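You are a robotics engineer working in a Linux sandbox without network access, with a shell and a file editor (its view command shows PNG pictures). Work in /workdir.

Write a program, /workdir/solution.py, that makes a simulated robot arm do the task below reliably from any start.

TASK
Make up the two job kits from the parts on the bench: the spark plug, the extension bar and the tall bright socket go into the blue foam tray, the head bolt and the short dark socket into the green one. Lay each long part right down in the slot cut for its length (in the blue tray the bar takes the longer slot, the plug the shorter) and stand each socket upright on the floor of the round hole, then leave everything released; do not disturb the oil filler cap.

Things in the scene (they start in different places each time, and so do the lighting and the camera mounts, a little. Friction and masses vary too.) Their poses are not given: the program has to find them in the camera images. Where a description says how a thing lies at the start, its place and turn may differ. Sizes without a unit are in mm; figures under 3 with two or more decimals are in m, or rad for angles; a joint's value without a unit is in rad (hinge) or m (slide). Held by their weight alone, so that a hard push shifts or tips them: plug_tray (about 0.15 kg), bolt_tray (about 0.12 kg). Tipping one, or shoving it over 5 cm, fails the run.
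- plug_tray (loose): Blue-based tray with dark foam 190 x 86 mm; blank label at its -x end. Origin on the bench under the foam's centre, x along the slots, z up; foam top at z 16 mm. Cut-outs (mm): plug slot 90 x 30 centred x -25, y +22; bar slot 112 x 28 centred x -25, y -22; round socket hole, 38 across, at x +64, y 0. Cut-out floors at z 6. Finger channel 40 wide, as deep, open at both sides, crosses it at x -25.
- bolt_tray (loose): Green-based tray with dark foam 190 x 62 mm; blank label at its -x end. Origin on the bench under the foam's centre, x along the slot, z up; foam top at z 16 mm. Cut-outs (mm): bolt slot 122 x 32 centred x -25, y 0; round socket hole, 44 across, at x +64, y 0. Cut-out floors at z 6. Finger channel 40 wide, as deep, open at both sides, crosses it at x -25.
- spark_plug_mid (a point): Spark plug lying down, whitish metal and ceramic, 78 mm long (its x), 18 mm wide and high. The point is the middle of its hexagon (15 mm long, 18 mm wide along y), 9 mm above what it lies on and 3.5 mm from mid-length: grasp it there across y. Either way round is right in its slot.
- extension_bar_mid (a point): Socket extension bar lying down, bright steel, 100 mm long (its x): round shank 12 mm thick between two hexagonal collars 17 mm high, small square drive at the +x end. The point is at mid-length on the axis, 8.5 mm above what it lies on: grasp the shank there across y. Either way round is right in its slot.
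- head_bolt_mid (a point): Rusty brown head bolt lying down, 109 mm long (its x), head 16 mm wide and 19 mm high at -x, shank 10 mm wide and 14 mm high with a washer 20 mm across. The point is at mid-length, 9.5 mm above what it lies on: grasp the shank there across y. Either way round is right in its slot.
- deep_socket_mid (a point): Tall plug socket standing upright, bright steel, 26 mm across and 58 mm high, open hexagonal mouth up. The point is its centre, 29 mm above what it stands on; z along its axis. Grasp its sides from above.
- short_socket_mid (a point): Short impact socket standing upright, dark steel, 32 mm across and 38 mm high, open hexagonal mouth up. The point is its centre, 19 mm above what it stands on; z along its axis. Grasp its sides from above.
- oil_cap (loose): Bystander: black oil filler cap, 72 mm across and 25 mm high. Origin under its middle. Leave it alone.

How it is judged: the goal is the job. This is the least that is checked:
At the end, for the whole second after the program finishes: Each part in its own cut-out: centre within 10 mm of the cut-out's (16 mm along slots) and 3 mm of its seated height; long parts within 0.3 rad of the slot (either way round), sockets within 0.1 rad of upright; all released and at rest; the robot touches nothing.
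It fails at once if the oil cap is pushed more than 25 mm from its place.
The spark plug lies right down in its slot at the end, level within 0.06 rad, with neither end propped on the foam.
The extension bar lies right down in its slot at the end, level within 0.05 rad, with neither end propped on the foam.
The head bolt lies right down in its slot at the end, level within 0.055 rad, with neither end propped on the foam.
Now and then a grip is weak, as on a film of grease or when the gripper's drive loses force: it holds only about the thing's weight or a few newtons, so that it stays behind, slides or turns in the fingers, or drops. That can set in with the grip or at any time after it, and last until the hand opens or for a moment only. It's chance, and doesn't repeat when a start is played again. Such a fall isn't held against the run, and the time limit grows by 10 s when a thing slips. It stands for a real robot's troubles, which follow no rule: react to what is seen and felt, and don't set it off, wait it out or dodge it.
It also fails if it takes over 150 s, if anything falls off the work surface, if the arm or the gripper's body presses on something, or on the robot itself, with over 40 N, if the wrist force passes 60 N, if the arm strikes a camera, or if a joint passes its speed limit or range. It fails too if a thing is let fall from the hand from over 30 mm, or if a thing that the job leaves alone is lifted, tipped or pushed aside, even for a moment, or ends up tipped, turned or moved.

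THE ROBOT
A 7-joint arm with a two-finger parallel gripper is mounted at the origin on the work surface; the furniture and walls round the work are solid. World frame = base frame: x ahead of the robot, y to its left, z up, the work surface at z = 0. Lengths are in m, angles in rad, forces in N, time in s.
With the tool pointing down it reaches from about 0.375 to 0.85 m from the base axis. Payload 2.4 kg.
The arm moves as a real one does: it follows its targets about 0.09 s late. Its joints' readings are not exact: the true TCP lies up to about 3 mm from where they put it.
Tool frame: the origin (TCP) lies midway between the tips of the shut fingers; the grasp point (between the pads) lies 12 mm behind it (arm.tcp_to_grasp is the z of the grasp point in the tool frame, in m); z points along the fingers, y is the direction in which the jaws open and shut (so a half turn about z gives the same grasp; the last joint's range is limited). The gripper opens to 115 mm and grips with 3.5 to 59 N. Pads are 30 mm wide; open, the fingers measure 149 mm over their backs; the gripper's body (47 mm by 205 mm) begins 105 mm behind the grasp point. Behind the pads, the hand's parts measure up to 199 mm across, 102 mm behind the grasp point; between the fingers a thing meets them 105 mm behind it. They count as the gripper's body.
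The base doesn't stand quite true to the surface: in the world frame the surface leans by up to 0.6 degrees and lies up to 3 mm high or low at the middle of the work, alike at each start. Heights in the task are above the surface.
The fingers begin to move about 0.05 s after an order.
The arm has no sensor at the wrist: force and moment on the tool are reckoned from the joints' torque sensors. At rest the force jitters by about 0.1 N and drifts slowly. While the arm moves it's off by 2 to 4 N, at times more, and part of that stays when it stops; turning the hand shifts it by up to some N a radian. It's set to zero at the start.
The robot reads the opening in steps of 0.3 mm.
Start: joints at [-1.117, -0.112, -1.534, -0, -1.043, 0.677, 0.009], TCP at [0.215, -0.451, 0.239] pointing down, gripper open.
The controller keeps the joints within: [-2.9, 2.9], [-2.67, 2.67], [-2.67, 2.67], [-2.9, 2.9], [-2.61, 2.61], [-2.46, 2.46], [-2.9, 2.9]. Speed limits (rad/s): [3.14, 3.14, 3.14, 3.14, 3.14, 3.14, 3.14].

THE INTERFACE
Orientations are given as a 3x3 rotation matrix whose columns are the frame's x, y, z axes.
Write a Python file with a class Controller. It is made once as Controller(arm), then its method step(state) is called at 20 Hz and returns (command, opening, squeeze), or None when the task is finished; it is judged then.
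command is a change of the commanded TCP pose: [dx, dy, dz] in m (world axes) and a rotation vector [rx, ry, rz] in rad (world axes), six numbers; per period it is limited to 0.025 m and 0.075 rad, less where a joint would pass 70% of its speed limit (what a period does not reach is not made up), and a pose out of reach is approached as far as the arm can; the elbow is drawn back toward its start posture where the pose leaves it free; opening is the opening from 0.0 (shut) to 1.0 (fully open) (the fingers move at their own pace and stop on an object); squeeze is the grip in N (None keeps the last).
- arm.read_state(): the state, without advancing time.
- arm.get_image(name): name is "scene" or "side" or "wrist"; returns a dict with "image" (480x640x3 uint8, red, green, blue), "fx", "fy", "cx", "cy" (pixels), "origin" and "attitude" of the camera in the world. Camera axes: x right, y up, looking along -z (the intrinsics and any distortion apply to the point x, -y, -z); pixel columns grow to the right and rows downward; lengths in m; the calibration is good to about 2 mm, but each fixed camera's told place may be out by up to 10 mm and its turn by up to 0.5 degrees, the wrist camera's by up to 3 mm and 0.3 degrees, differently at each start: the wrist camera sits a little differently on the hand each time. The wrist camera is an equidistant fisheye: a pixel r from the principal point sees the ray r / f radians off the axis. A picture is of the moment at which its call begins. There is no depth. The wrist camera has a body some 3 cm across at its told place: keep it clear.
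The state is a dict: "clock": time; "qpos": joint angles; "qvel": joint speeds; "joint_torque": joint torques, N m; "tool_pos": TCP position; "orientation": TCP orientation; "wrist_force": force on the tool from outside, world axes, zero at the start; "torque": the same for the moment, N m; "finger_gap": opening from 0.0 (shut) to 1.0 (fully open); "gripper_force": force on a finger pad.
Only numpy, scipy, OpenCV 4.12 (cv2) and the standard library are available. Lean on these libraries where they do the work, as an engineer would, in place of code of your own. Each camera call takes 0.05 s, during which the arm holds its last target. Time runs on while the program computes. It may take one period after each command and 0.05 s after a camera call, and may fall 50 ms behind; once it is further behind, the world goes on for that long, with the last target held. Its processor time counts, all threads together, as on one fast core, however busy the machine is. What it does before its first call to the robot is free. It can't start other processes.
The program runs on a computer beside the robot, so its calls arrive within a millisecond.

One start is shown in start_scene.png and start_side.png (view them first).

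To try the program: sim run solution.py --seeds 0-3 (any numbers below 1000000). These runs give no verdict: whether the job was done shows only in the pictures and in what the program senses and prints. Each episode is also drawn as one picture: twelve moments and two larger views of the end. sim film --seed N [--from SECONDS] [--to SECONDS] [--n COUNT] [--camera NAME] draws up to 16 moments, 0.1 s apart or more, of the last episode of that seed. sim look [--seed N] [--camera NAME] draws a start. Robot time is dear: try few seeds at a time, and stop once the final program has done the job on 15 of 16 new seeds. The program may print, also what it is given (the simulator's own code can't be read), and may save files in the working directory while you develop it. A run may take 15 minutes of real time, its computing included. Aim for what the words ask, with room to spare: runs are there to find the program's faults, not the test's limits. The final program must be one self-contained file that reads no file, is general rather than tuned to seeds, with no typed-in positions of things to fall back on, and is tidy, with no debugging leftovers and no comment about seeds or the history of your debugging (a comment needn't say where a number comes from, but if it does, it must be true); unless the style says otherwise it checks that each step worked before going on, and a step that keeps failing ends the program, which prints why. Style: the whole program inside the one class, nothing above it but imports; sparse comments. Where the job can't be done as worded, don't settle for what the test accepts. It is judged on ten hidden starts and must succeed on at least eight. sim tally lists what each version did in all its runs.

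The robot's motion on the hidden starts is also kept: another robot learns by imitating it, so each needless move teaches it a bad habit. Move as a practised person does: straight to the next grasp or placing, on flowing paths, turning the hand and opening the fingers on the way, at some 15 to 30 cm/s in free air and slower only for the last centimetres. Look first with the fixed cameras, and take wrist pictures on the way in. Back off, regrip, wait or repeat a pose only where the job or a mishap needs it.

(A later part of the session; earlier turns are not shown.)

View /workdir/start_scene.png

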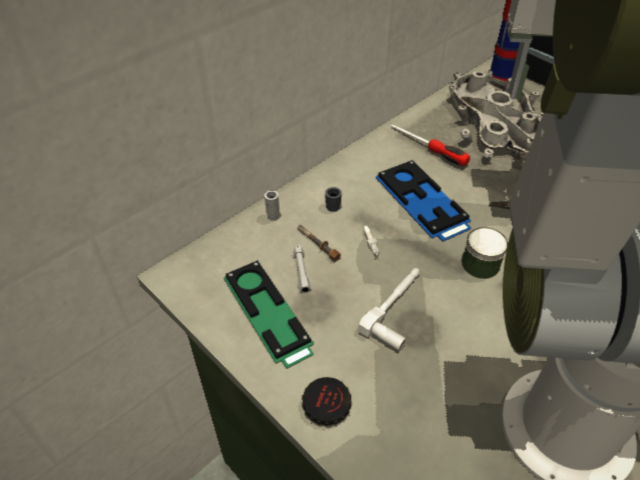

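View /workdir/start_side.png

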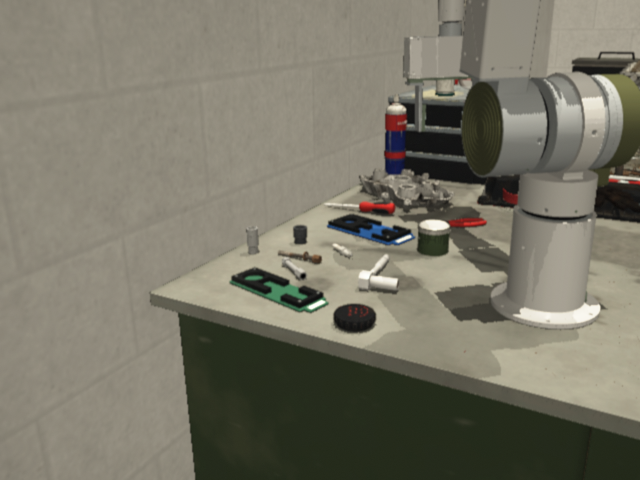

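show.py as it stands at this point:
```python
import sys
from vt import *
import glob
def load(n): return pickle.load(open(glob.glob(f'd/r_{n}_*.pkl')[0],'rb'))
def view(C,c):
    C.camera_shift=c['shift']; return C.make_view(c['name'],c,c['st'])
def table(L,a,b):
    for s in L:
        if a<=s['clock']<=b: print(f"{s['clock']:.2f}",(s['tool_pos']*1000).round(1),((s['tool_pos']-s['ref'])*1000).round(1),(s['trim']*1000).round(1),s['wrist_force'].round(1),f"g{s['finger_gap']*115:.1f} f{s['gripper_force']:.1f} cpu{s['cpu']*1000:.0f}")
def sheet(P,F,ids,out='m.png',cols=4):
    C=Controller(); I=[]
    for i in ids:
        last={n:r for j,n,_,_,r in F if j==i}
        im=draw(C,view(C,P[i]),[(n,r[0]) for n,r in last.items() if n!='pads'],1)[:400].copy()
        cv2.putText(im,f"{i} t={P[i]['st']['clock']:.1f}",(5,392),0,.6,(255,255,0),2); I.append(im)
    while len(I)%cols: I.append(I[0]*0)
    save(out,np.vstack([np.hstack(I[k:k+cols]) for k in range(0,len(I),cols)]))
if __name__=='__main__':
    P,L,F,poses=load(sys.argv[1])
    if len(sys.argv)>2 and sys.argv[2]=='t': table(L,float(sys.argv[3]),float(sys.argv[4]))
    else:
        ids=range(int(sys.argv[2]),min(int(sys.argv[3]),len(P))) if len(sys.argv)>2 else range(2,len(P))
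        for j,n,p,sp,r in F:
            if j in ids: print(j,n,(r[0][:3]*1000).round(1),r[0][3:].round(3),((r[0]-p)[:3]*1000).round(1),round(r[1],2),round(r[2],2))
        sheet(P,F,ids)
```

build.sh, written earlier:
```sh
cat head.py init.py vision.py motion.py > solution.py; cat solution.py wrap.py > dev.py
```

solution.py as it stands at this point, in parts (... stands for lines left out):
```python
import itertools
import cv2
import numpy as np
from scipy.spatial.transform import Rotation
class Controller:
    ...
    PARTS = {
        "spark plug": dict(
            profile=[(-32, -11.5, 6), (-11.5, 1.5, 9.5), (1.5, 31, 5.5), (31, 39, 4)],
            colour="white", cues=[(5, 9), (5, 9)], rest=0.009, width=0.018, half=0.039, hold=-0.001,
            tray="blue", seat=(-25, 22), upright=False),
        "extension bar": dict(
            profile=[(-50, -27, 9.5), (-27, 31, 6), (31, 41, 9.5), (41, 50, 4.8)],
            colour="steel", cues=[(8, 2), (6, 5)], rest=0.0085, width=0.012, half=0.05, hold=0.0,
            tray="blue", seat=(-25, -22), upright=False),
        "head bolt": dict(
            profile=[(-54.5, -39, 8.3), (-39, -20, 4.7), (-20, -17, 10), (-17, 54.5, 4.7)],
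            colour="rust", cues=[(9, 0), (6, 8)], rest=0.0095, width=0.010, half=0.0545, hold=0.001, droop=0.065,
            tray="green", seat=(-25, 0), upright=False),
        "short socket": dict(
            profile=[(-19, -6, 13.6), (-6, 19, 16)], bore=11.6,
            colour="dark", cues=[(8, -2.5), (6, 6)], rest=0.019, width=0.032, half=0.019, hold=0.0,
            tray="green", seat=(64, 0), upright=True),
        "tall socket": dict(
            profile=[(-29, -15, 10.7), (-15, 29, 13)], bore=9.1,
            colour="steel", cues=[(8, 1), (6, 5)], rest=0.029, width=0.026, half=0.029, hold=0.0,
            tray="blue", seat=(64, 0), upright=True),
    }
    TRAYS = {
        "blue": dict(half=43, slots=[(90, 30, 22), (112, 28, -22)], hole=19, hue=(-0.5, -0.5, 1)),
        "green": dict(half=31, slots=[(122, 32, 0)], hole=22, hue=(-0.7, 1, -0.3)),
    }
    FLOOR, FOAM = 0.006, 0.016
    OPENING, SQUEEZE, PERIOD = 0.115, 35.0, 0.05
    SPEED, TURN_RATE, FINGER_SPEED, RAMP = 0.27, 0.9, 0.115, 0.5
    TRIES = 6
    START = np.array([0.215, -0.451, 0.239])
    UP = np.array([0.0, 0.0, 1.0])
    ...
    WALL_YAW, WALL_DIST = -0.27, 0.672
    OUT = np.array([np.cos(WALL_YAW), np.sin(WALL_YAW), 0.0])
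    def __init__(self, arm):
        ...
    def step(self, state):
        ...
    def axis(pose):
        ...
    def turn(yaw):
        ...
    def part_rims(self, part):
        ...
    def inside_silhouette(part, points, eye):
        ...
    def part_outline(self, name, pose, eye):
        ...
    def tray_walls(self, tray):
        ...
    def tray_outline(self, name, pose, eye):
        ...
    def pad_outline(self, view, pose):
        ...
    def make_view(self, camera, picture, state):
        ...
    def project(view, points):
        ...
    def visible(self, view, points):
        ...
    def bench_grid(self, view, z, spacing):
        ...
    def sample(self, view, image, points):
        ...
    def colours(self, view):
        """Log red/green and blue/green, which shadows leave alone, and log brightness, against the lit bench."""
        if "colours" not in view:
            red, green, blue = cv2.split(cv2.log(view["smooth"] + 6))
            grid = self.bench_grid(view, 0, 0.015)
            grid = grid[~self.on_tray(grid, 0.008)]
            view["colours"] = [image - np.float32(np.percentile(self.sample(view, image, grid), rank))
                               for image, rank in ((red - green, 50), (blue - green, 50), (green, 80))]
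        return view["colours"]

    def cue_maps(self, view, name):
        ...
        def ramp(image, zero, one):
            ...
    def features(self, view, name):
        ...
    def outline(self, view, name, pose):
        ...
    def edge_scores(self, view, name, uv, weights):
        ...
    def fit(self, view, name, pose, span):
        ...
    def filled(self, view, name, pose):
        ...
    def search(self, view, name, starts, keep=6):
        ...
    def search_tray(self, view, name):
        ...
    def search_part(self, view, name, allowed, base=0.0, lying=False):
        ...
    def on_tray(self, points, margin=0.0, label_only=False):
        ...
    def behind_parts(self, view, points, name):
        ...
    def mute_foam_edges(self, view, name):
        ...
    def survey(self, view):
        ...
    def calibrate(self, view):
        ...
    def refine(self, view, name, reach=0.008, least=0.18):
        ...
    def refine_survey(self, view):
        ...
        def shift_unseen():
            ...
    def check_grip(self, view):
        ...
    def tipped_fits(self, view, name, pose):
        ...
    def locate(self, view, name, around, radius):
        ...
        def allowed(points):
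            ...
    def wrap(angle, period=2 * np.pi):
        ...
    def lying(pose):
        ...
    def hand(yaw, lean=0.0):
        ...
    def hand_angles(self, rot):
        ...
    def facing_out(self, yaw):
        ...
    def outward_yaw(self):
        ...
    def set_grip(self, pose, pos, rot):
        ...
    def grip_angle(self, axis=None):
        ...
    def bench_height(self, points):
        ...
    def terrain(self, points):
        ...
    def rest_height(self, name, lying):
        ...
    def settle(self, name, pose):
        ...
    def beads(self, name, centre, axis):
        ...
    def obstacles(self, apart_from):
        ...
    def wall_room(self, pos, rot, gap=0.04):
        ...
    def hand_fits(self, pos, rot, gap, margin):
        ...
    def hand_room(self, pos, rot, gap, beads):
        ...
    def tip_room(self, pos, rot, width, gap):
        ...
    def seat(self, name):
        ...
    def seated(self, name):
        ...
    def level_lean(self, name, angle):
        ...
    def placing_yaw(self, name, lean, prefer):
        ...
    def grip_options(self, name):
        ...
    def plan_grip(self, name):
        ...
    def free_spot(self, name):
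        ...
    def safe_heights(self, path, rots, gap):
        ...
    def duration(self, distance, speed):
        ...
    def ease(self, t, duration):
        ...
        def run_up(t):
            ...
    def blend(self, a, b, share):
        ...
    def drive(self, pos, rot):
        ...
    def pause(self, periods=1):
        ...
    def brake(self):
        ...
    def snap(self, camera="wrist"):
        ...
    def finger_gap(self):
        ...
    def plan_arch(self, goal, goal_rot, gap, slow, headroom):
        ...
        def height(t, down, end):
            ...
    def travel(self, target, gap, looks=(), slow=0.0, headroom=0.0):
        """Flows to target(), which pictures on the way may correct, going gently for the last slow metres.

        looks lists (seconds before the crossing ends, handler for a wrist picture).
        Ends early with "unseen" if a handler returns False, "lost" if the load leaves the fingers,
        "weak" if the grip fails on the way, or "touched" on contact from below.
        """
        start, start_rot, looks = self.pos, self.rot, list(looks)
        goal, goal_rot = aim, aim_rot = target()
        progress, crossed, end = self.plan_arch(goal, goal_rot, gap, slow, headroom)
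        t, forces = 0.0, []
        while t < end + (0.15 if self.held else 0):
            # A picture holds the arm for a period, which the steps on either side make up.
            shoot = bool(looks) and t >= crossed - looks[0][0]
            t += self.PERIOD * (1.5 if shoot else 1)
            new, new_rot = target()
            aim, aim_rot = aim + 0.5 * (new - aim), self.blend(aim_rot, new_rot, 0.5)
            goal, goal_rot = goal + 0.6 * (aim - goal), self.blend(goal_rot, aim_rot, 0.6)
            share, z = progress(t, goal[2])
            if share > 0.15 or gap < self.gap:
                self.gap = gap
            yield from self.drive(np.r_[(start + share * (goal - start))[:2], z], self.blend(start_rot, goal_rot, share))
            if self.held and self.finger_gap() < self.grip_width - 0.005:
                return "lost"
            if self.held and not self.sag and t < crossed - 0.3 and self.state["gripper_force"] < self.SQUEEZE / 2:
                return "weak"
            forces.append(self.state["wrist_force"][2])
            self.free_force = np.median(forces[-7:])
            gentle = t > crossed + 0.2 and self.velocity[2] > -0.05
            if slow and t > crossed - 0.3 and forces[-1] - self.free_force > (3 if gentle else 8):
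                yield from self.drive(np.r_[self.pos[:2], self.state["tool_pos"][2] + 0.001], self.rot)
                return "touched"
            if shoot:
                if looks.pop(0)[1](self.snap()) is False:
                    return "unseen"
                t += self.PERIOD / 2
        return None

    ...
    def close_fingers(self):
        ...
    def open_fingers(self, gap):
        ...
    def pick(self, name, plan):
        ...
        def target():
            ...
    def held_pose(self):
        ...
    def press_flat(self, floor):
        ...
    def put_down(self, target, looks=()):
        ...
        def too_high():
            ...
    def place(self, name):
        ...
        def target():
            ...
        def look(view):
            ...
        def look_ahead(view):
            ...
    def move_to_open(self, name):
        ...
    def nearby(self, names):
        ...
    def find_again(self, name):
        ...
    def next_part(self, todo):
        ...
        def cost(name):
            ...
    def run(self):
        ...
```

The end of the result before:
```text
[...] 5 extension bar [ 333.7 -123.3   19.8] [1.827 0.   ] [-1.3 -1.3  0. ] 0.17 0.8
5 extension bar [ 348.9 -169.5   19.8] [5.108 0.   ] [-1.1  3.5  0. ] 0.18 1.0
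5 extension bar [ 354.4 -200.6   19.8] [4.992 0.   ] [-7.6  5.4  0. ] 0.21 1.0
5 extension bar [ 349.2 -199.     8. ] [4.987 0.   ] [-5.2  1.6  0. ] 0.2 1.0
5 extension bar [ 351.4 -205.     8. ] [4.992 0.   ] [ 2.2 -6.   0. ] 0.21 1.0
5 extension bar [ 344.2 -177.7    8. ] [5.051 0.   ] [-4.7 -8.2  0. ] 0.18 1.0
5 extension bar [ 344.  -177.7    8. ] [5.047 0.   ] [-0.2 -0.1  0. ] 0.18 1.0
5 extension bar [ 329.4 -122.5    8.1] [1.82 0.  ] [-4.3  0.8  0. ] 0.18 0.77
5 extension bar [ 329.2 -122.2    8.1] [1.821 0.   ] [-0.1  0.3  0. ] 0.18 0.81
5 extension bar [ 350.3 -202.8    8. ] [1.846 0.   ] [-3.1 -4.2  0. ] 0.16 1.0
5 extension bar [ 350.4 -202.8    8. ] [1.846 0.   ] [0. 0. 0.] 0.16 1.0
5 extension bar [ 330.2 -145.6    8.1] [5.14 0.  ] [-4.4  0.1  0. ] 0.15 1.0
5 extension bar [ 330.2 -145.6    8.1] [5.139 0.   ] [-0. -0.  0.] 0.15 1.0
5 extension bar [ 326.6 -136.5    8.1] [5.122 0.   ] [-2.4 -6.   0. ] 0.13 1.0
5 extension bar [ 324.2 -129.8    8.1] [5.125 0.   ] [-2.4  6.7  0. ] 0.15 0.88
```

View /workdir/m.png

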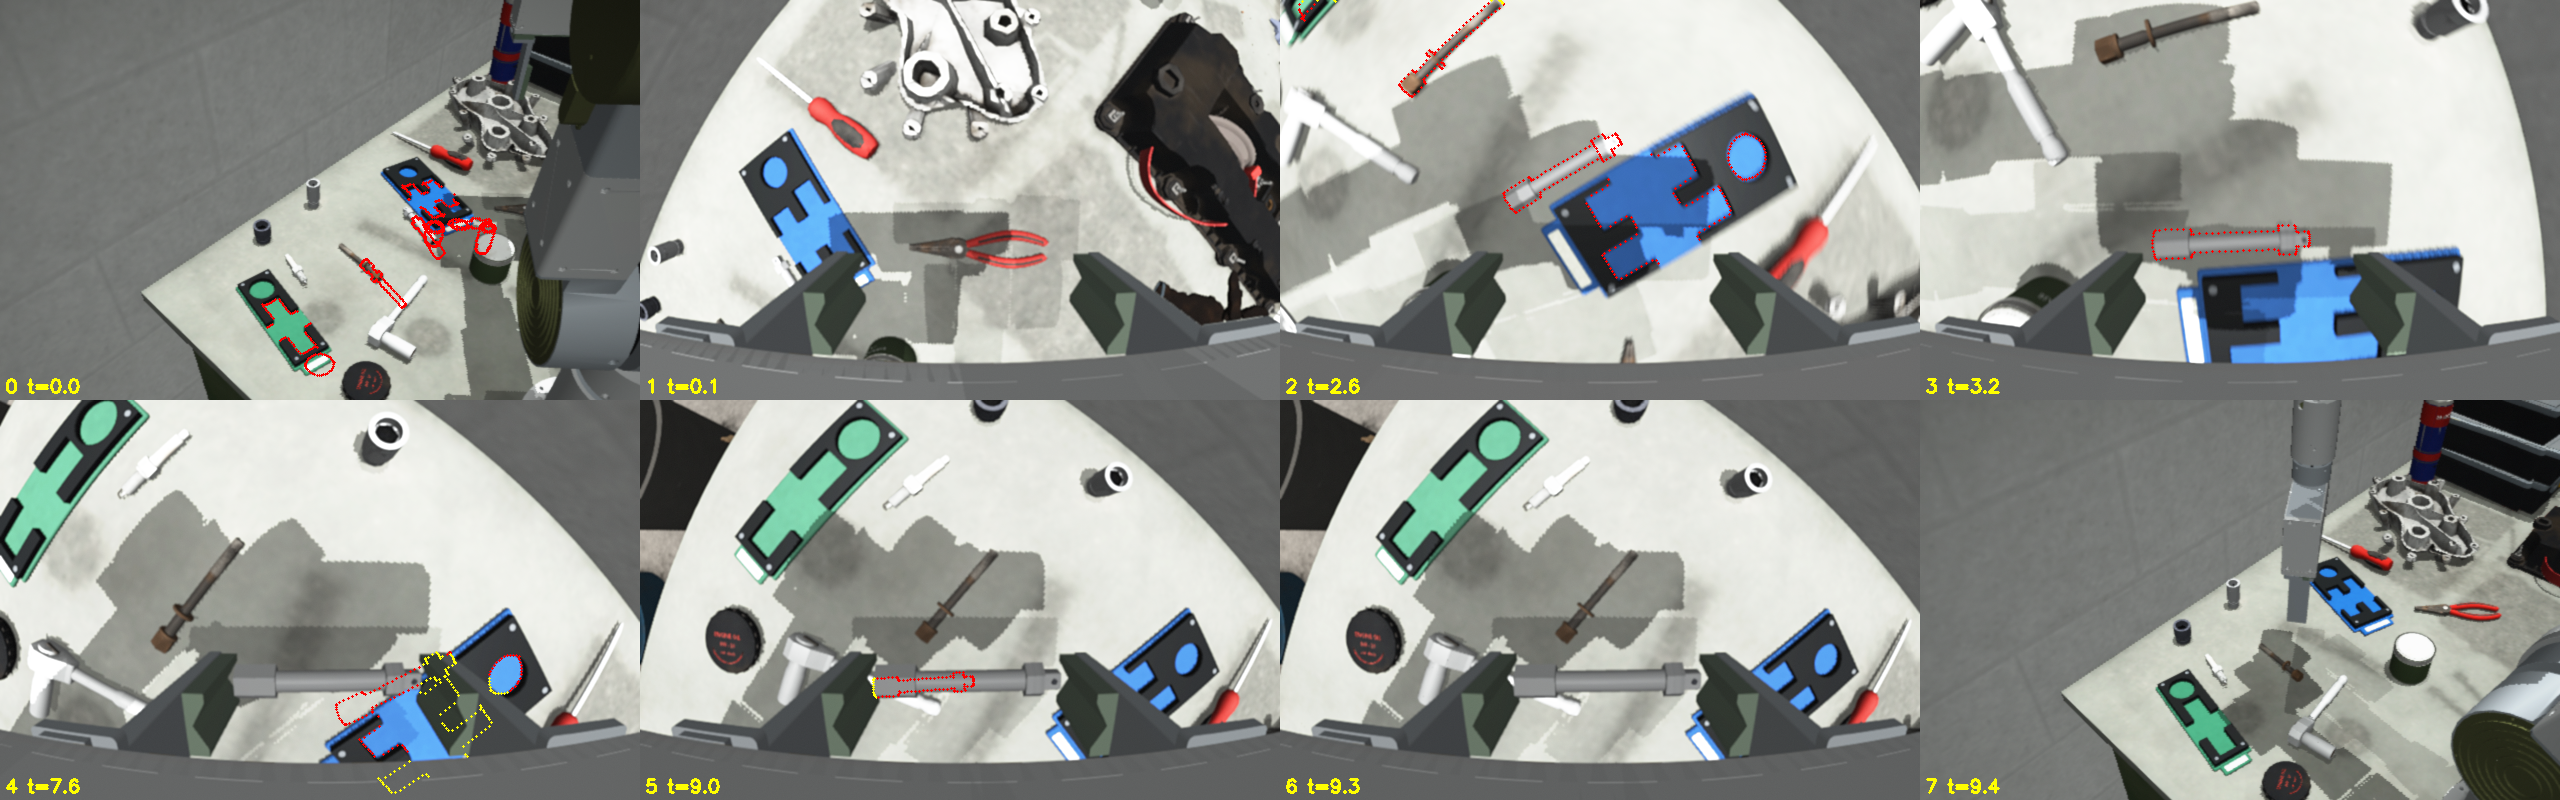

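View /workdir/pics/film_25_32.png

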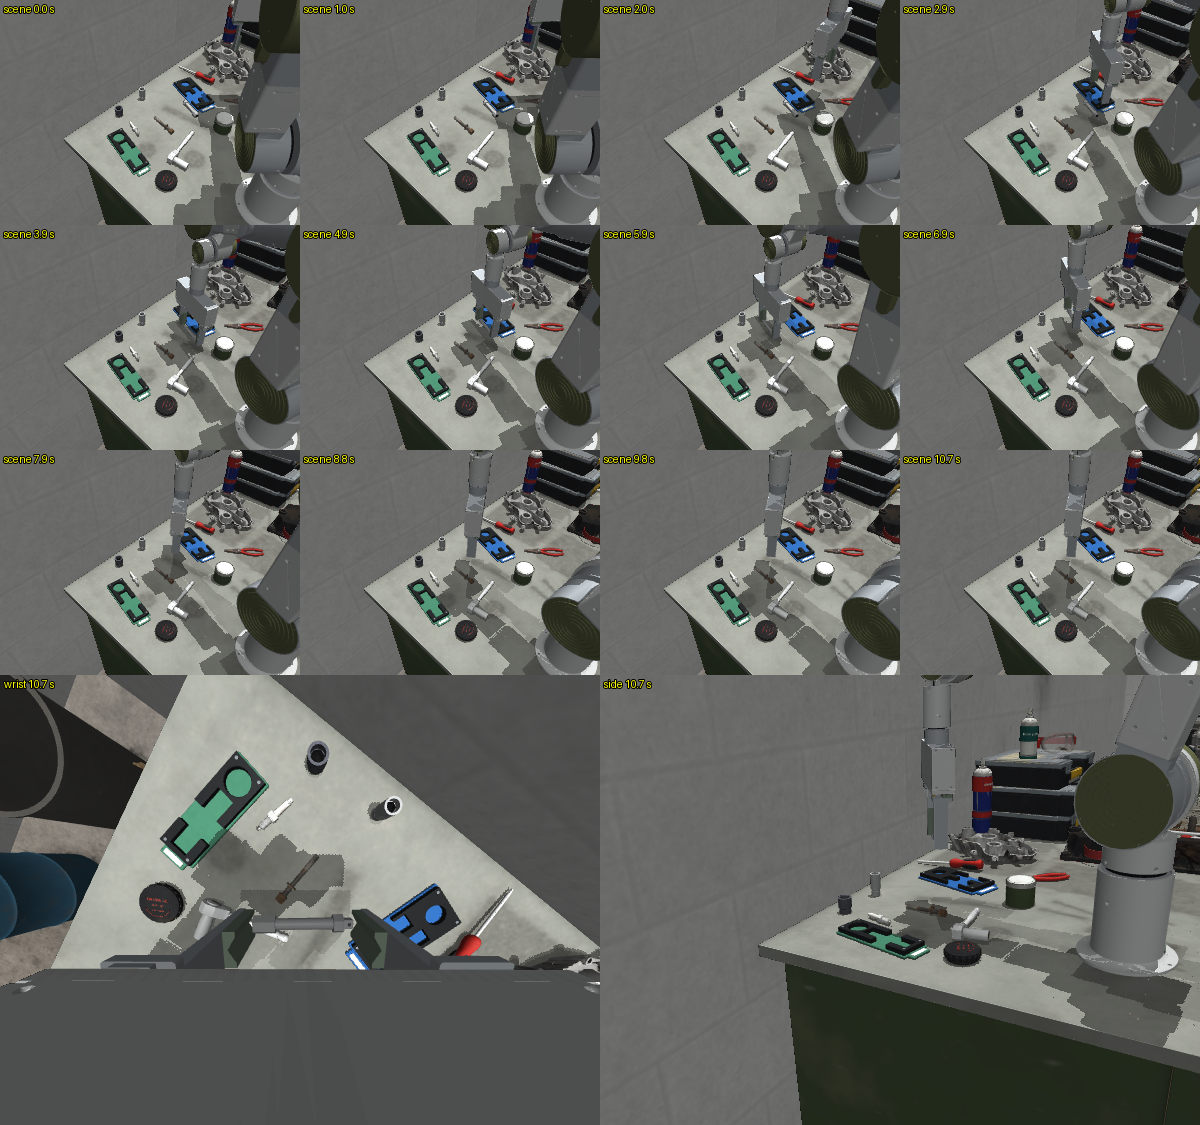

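```bash
cd /workdir && cat > t10.py <<'E'
from show import *
P,L,F,_=load(24); C=Controller(); I=[]
for j in (2,3,4):
    C.poses=dict(P[j]['poses']); v=view(C,P[j]); r,b,g=C.colours(v)
    grid=C.bench_grid(v,0,.015); grid=grid[~C.on_tray(grid,.008)]
    px=C.sample(v,v['image'],grid); print(j,np.percentile(px,[10,30,50,80,95],axis=0).tolist())
    for a in (r,b): print(np.percentile(C.sample(v,a,grid),[10,25,75,90]).round(3))
    p=P[4]['poses']['extension bar'] if 0 else np.array([.3646,-.2668,.0077,5.67,0])
    pts=p[:3]+np.linspace(-.04,.04,6)[:,None]*C.axis(p)
    print(C.sample(v,v['image'],pts).tolist(),C.sample(v,r,pts).round(3),C.sample(v,b,pts).round(3))
    g3=lambda a:np.repeat(np.uint8(np.clip(a,0,1)*255)[:400,:,None],3,2)
    I.append(np.hstack([v['image'][:400],g3(r*5+.5),g3(b*5+.5),g3(C.cue_maps(v,'extension bar')[0])]))
save('m.png',np.vstack(I))
E
python3 t10.py
```

View /workdir/m.png

```text
2 [[147.0, 141.4, 135.4], [212.0, 210.2, 202.0], [234.0, 235.0, 228.0], [241.0, 242.0, 237.0], [244.0, 244.0, 240.0]]
[-0.007 -0.003  0.002  0.003]
[-0.029 -0.021  0.004  0.006]
[[211, 212, 212], [209, 211, 211], [209, 211, 212], [211, 213, 214], [205, 207, 208], [255, 255, 255]] [-0.001 -0.004 -0.004 -0.004 -0.003  0.005] [0.025 0.027 0.027 0.029 0.03  0.026]
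3 [[119.8, 121.8, 115.0], [158.0, 160.39999999999998, 152.0], [234.0, 235.0, 229.0], [242.0, 243.0, 238.0], [244.0, 244.0, 239.59999999999997]]
[-0.008 -0.003  0.002  0.003]
[-0.032 -0.027  0.003  0.005]
[[159, 161, 161], [164, 166, 167], [167, 169, 169], [166, 167, 168], [165, 167, 167], [153, 155, 156]] [-0.005 -0.005 -0.005 -0.004 -0.005 -0.006] [0.024 0.028 0.026 0.028 0.027 0.029]
4 [[134.4, 134.4, 127.0], [161.8, 163.0, 156.4], [231.0, 232.0, 226.0], [237.0, 239.0, 233.0], [240.0, 241.0, 236.0]]
[-0.008 -0.003  0.002  0.004]
[-0.029 -0.024  0.002  0.004]
[[208, 210, 200], [211, 213, 205], [214, 216, 206], [215, 218, 208], [212, 214, 205], [143, 144, 144]] [-0.002 -0.003 -0.005 -0.005 -0.004 -0.002] [-0.019 -0.013 -0.018 -0.018 -0.016  0.027]
```

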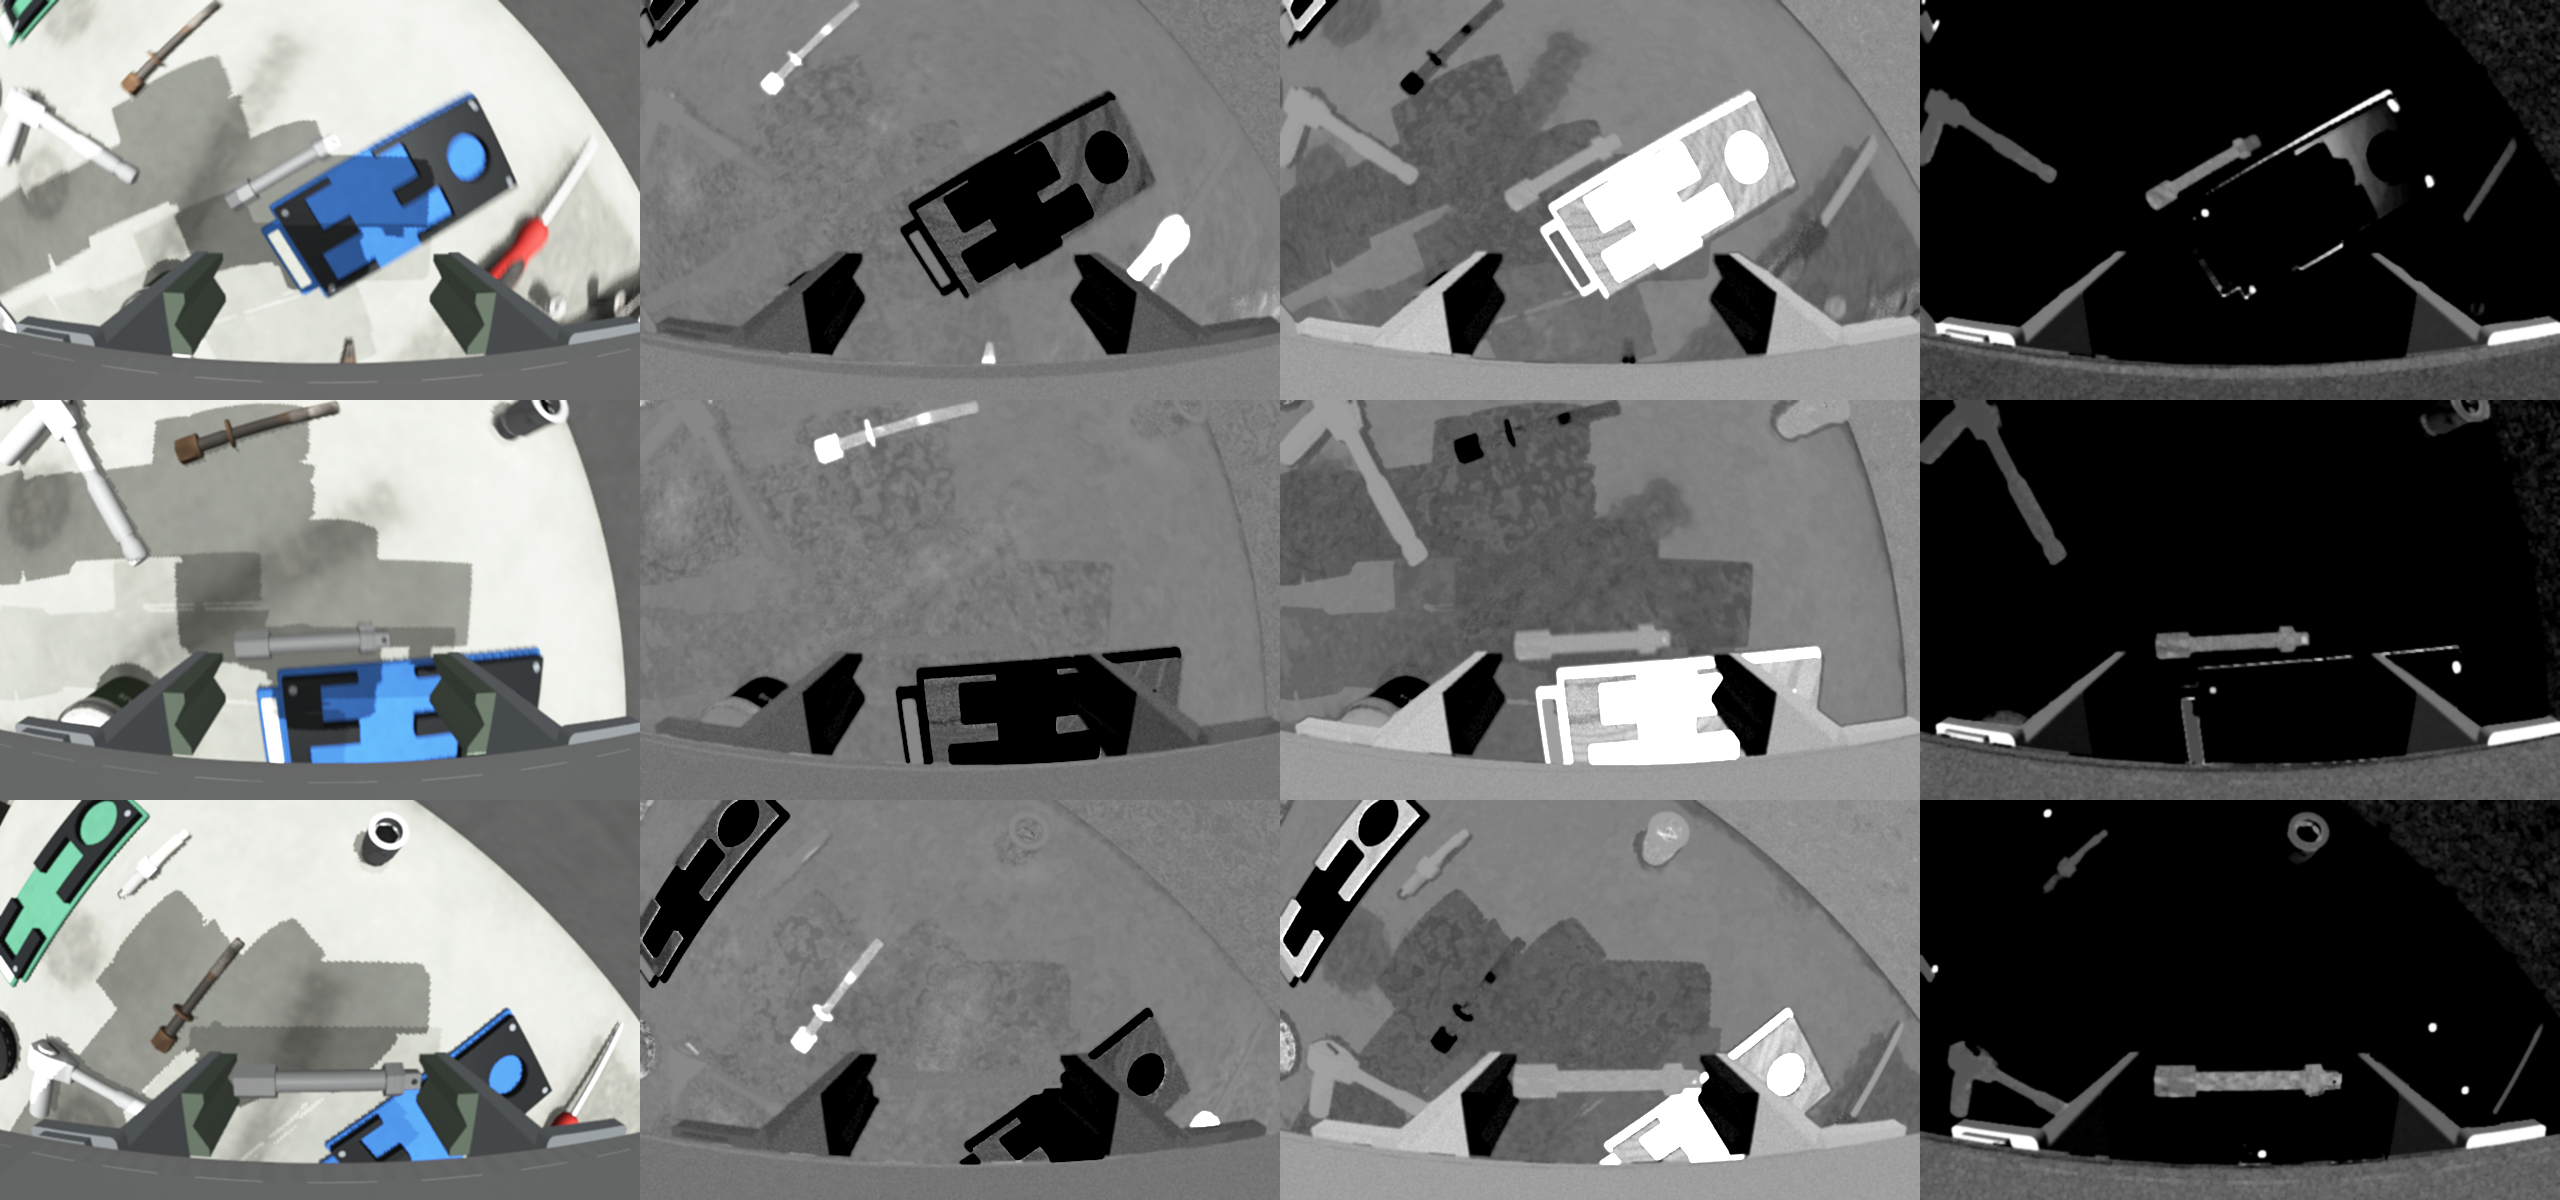

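```bash
cd /workdir && cat > t11.py <<'E'
from show import *
C=Controller()
bins=np.array([100,150,190,205,215,222,229,235,240,244,248,252,256])
print(bins)
for run in list(range(5,26)):
    P,L,F,_=load(run); A=[]
    for c in P[2:]:
        if c['name']!='wrist': continue
        C.poses=dict(c['poses']); v=view(C,c)
        grid=C.bench_grid(v,0,.008); grid=grid[~C.on_tray(grid,.008)]
        A.append(C.sample(v,v['smooth'],grid))
    A=np.vstack(A); k=np.digitize(A[:,1],bins)
    print(run,' '.join(f"{np.median(np.log(A[k==i,2]/A[k==i,1]))*1e3:5.0f}" if (k==i).sum()>150 else '    .' for i in range(1,len(bins))),'| med',np.percentile(A[:,1],[50,90]).round())
E
python3 t11.py
```

```text
[100 150 190 205 215 222 229 235 240 244 248 252 256]
5   -58   -56   -53   -49   -48   -46     .     .     .     .     .     . | med [170. 202.]
6   -78  -103   -97   -92     .     .     .     .     .     .     .     . | med [179. 198.]
7   -71   -71   -67   -64   -62   -56   -41   -34     .     .     .     . | med [189. 220.]
8   -78   -72   -72   -69   -66   -62   -47   -36     .     .     .     . | med [214. 230.]
9   -69   -66   -61   -58     .     .     .     .     .     .     .     . | med [169. 193.]
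10   -64   -66   -63   -61   -58   -55   -35   -31   -29     .     .     . | med [195. 234.]
11  -101   -91   -90   -88   -86   -79   -62   -47   -44   -39     .     . | med [228. 241.]
12  -109  -105   -98   -93     .     .     .     .     .     .     .     . | med [172. 197.]
13   -65   -66   -62   -58   -56   -52   -38     .     .     .     .     . | med [195. 224.]
14  -114  -113  -107  -105  -102   -96   -79   -56   -52   -47     .     . | med [215. 240.]
15   -75   -71   -67   -63     .     .     .     .     .     .     .     . | med [180. 199.]
16   -51   -51   -49   -46   -45   -42   -27     .     .     .     .     . | med [208. 223.]
17   -63   -61   -57   -55   -52     .     .     .     .     .     .     . | med [177. 205.]
18   -60   -60   -56   -54   -52   -49   -39     .     .     .     .     . | med [197. 218.]
19   -80   -75   -72   -67   -65   -59     .     .     .     .     .     . | med [150. 196.]
20  -126  -125  -117  -113  -108  -104     .     .     .     .     .     . | med [193. 212.]
21   -70   -69   -66   -63   -60   -56   -41     .     .     .     .     . | med [194. 219.]
22   -72   -68   -64   -62     .     .     .     .     .     .     .     . | med [183. 202.]
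23   -96   -94   -89   -86   -82   -78   -59   -43     .     .     .     . | med [199. 220.]
24   -58   -55   -50   -48   -46   -41   -27   -25   -22   -20     .     . | med [231. 241.]
25   -69   -68   -64   -61   -58   -54   -39     .     .     .     .     . | med [183. 214.]
```

```bash
cd /workdir && cat > t12.py <<'E'
from show import *
C=Controller(); R={}
for run in (7,8,10,11,14,23,24):
    P,L,F,_=load(run); A=[]
    for c in P[2:]:
        if c['name']!='wrist': continue
        C.poses=dict(c['poses']); v=view(C,c)
        grid=C.bench_grid(v,0,.008); grid=grid[~C.on_tray(grid,.008)]
        A.append(C.sample(v,cv2.GaussianBlur(c['image'].astype(np.float32),(5,5),.8),grid))
    R[run]=np.vstack(A)
bins=np.array([100,150,190,205,215,222,229,235,240,244,248,252,256])
for k,s in ((222,1),(225,1.5),(222,1.5),(222,2),(225,2),(228,2)):
  print(k,s)
  for run,A in R.items():
    B=np.log(A+s*np.maximum(A-k,0)+6); j=np.digitize(A[:,1],bins)
    print(run,' '.join(f"{np.median(B[j==i,2]-B[j==i,1])*1e3:5.0f}" if (j==i).sum()>150 else '    .' for i in range(1,len(bins))))
E
python3 t12.py
```

```text
222 1
7   -67   -68   -65   -62   -60   -72   -76   -63     .     .     .     .
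8   -73   -69   -70   -67   -64   -76   -82   -67     .     .     .     .
10   -61   -64   -61   -59   -56   -67   -66   -58   -53     .     .     .
11   -96   -88   -88   -86   -83   -97  -102   -89   -81   -71     .     .
14  -108  -109  -104  -102   -99  -111  -117  -105   -96   -85     .     .
23   -91   -91   -86   -83   -80   -90   -97   -81     .     .     .     .
24   -55   -53   -49   -47   -45   -59   -51   -47   -41   -36     .     .
225 1.5
7   -67   -68   -65   -62   -60   -62   -78   -79     .     .     .     .
8   -73   -69   -70   -67   -64   -67   -83   -83     .     .     .     .
10   -61   -64   -61   -59   -56   -58   -79   -72   -65     .     .     .
11   -96   -88   -88   -86   -83   -88  -105  -111  -100   -88     .     .
14  -108  -109  -104  -102   -99  -101  -117  -128  -119  -105     .     .
23   -91   -91   -86   -83   -80   -81   -99  -101     .     .     .     .
24   -55   -53   -49   -47   -45   -49   -63   -58   -50   -44     .     .
222 1.5
7   -67   -68   -65   -62   -60   -81   -92   -78     .     .     .     .
8   -73   -69   -70   -67   -64   -85   -99   -82     .     .     .     .
10   -61   -64   -61   -59   -56   -74   -81   -71   -64     .     .     .
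11   -96   -88   -88   -86   -83  -107  -122  -109   -98   -86     .     .
14  -108  -109  -104  -102   -99  -120  -135  -129  -117  -103     .     .
23   -91   -91   -86   -83   -80   -98  -116   -99     .     .     .     .
24   -55   -53   -49   -47   -45   -68   -63   -57   -49   -43     .     .
222 2
7   -67   -68   -65   -62   -60   -90  -108   -91     .     .     .     .
8   -73   -69   -70   -67   -64   -94  -115   -97     .     .     .     .
10   -61   -64   -61   -59   -56   -80   -96   -83   -75     .     .     .
11   -96   -88   -88   -86   -83  -117  -142  -128  -115  -100     .     .
14  -108  -109  -104  -102   -99  -129  -153  -152  -137  -120     .     .
23   -91   -91   -86   -83   -80  -104  -135  -117     .     .     .     .
24   -55   -53   -49   -47   -45   -77   -74   -67   -58   -50     .     .
225 2
7   -67   -68   -65   -62   -60   -65   -91   -93     .     .     .     .
8   -73   -69   -70   -67   -64   -69   -96   -99     .     .     .     .
10   -61   -64   -61   -59   -56   -58   -93   -85   -76     .     .     .
11   -96   -88   -88   -86   -83   -92  -119  -131  -117  -103     .     .
14  -108  -109  -104  -102   -99  -104  -130  -151  -140  -123     .     .
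23   -91   -91   -86   -83   -80   -82  -113  -120     .     .     .     .
24   -55   -53   -49   -47   -45   -52   -75   -69   -59   -51     .     .
228 2
7   -67   -68   -65   -62   -60   -55   -68   -94     .     .     .     .
8   -73   -69   -70   -67   -64   -60   -71   -98     .     .     .     .
10   -61   -64   -61   -59   -56   -53   -77   -87   -78     .     .     .
11   -96   -88   -88   -86   -83   -78   -95  -122  -120  -105     .     .
14  -108  -109  -104  -102   -99   -94  -105  -135  -144  -126     .     .
23   -91   -91   -86   -83   -80   -76   -88  -104     .     .     .     .
24   -55   -53   -49   -47   -45   -41   -66   -70   -60   -52     .     .
```

```bash
cd /workdir && cp solution.py old_solution.py && python3 - <<'E'
s=open('vision.py').read()
s=s.replace('''            red, green, blue = cv2.split(cv2.log(view["smooth"] + 6))
''','''            # The cameras compress highlights, which would wash out the colour of a brightly lit bench.
            restored = view["smooth"] + 0.036 * np.maximum(view["smooth"] - 222, 0) ** 2
            red, green, blue = cv2.split(cv2.log(restored + 6))
''')
open('vision.py','w').write(s)
s=open('motion.py').read()
s=s.replace('''        t, forces = 0.0, []
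''','''        clear = self.safe_heights(start[None], [start_rot], self.finger_gap())[0]
        t, forces = 0.0, []
''')
s=s.replace("if share > 0.15 or gap < self.gap:","if z > clear or share > 0.3:")
open('motion.py','w').write(s)
E
sh build.sh; cat vt.py t3.py; cat > t13.py <<'E'
from show import *
import old_solution
C=Controller(); O=old_solution.Controller(None); from collections import defaultdict
D=defaultdict(list)
for run in range(7,26):
    P,L,F,_=load(run); V={}
    for j,n,p,sp,r in F:
        if j<2 or n not in C.PARTS or sum(f[0]==j for f in F)>12 or P[j]['name']!='wrist': continue
        C.poses=dict(P[j]['poses']); O.poses=dict(C.poses)
        if j not in V: V={j:(view(C,P[j]),view(O,P[j]))}
        a=C.fit(V[j][0],n,p,sp); b=O.fit(V[j][1],n,p,sp)
        if max(a[1],b[1])>.15:
            D[n].append((a[1],b[1]))
            if abs(a[1]-b[1])>.08 or (np.linalg.norm((a[0]-b[0])[:3])>.0015 and a[1]>.3): print(run,j,n,round(b[1],2),'->',round(a[1],2),((a[0]-b[0])[:3]*1e3).round(1))
for n,d in D.items(): print(n,np.percentile(d,[5,25,50],axis=0).round(2).tolist())
E
python3 t13.py
```

```text
from u import *
import time
exec(open('solution.py').read().replace('def __init__(self, arm)','def __init__(self, arm=None)'))
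def draw(C,v,items,k=2):
    im=cv2.resize(v['image'],None,fx=k,fy=k,interpolation=cv2.INTER_CUBIC)
    for n,p in items:
        pts,w=C.outline(v,n,p); ok=C.visible(v,pts)
        for (x,y),o in zip(C.project(v,pts),ok): cv2.circle(im,(int((x+.5)*k),int((y+.5)*k)),1,(255,0,0) if o else (255,255,0),-1)
    return im
from vt import *
out=pickle.load(open('looks.pkl','rb')); I=[]
for k,c in enumerate(out):
    C=Controller(); v=C.make_view('scene',c,c['st']); o=[]
    sp=C.search_part
    def f(view,name,*a):
        r=sp(view,name,*a); oth=[s for p,s in r if np.linalg.norm(p[:2]-r[0][0][:2])>.03]; flip=[s for p,s in r if C.axis(p)@C.axis(r[0][0])<-.8]
        o.append(f"{name[:5]} {r[0][1]:.2f}/{max(oth,default=0):.2f}/{max(flip,default=0):.2f}" if r else 'none'); return r
    C.search_part=f; t=time.process_time()
    print(k,C.survey(v),' '.join(o),round(time.process_time()-t,2), 'out',[int(1e3*C.poses[n][:3]@C.OUT) for n in C.poses])
    I.append(draw(C,v,C.poses.items(),1)[130:400,160:500])
save('m.png',np.vstack([np.hstack(I[i:i+8]) for i in range(0,40,8)]))
7 8 spark plug 0.49 -> 0.65 [-0. -0.  0.]
7 8 spark plug 0.3 -> 0.39 [-0.2 -0.4  0. ]
10 6 short socket 0.53 -> 0.62 [ 0.1 -0.2  0. ]
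10 6 spark plug 0.19 -> 0.29 [0.2 0.2 0. ]
10 11 spark plug 0.54 -> 0.72 [ 0. -0.  0.]
10 11 spark plug 0.57 -> 0.77 [0. 0. 0.]
10 11 spark plug 0.57 -> 0.77 [-0. -0.  0.]
10 12 spark plug 0.51 -> 0.66 [-0.1  0.1  0. ]
10 12 spark plug 0.27 -> 0.36 [0. 0. 0.]
11 3 spark plug 0.31 -> 0.39 [ 0.1 -0.   0. ]
11 4 spark plug 0.48 -> 0.69 [-0.  0.  0.]
11 4 spark plug 0.52 -> 0.74 [-0.  0.  0.]
11 4 spark plug 0.52 -> 0.74 [-0.1 -0.   0. ]
11 5 spark plug 0.38 -> 0.63 [-0.  0.  0.]
11 5 spark plug 0.21 -> 0.35 [-0.  0.  0.]
11 6 extension bar 0.3 -> 0.41 [-1.  -3.9  0. ]
11 6 spark plug 0.51 -> 0.82 [-0.2 -0.2  0. ]
11 6 spark plug 0.22 -> 0.48 [0. 0. 0.]
11 12 extension bar 0.48 -> 0.53 [-2.6  1.7  0. ]
14 3 head bolt 0.41 -> 0.63 [ 0.2 -0.   0. ]
14 6 tall socket 0.52 -> 0.62 [-0.2 -0.2  0. ]
14 6 spark plug 0.65 -> 0.67 [-1.4 -1.1  0. ]
14 8 spark plug 0.29 -> 0.67 [0. 0. 0.]
14 8 spark plug 0.31 -> 0.72 [-0.1  0.1  0. ]
14 8 spark plug 0.31 -> 0.72 [-0.1  0.1  0. ]
14 9 spark plug 0.43 -> 0.62 [-0.  0.  0.]
14 10 extension bar 0.44 -> 0.68 [ 0.5 -0.4  0. ]
14 10 extension bar 0.37 -> 0.42 [ 3.6 -2.3  0. ]
14 11 extension bar 0.67 -> 0.75 [-0.1  0.1  0. ]
14 18 tall socket 0.62 -> 0.72 [0. 0. 0.]
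15 16 tall socket 0.77 -> 0.73 [ 0.5 -0.3  2.4]
21 18 spark plug 0.4 -> 0.36 [ 8.3 -9.2  0. ]
23 15 extension bar 0.42 -> 0.4 [-10.6   5.8   0. ]
24 2 extension bar 0.22 -> 0.55 [-0.4  0.3  0. ]
24 3 extension bar 0.19 -> 0.59 [-0.  -0.4  0. ]
25 8 spark plug 0.54 -> 0.64 [0. 0. 0.]
25 8 spark plug 0.32 -> 0.37 [-4.9  3.8  0. ]
tall socket [[0.5, 0.47], [0.61, 0.6], [0.66, 0.64]]
short socket [[0.47, 0.47], [0.55, 0.55], [0.61, 0.6]]
head bolt [[0.26, 0.26], [0.31, 0.32], [0.54, 0.55]]
extension bar [[0.41, 0.41], [0.53, 0.52], [0.67, 0.66]]
spark plug [[0.3, 0.28], [0.39, 0.36], [0.54, 0.52]]
```

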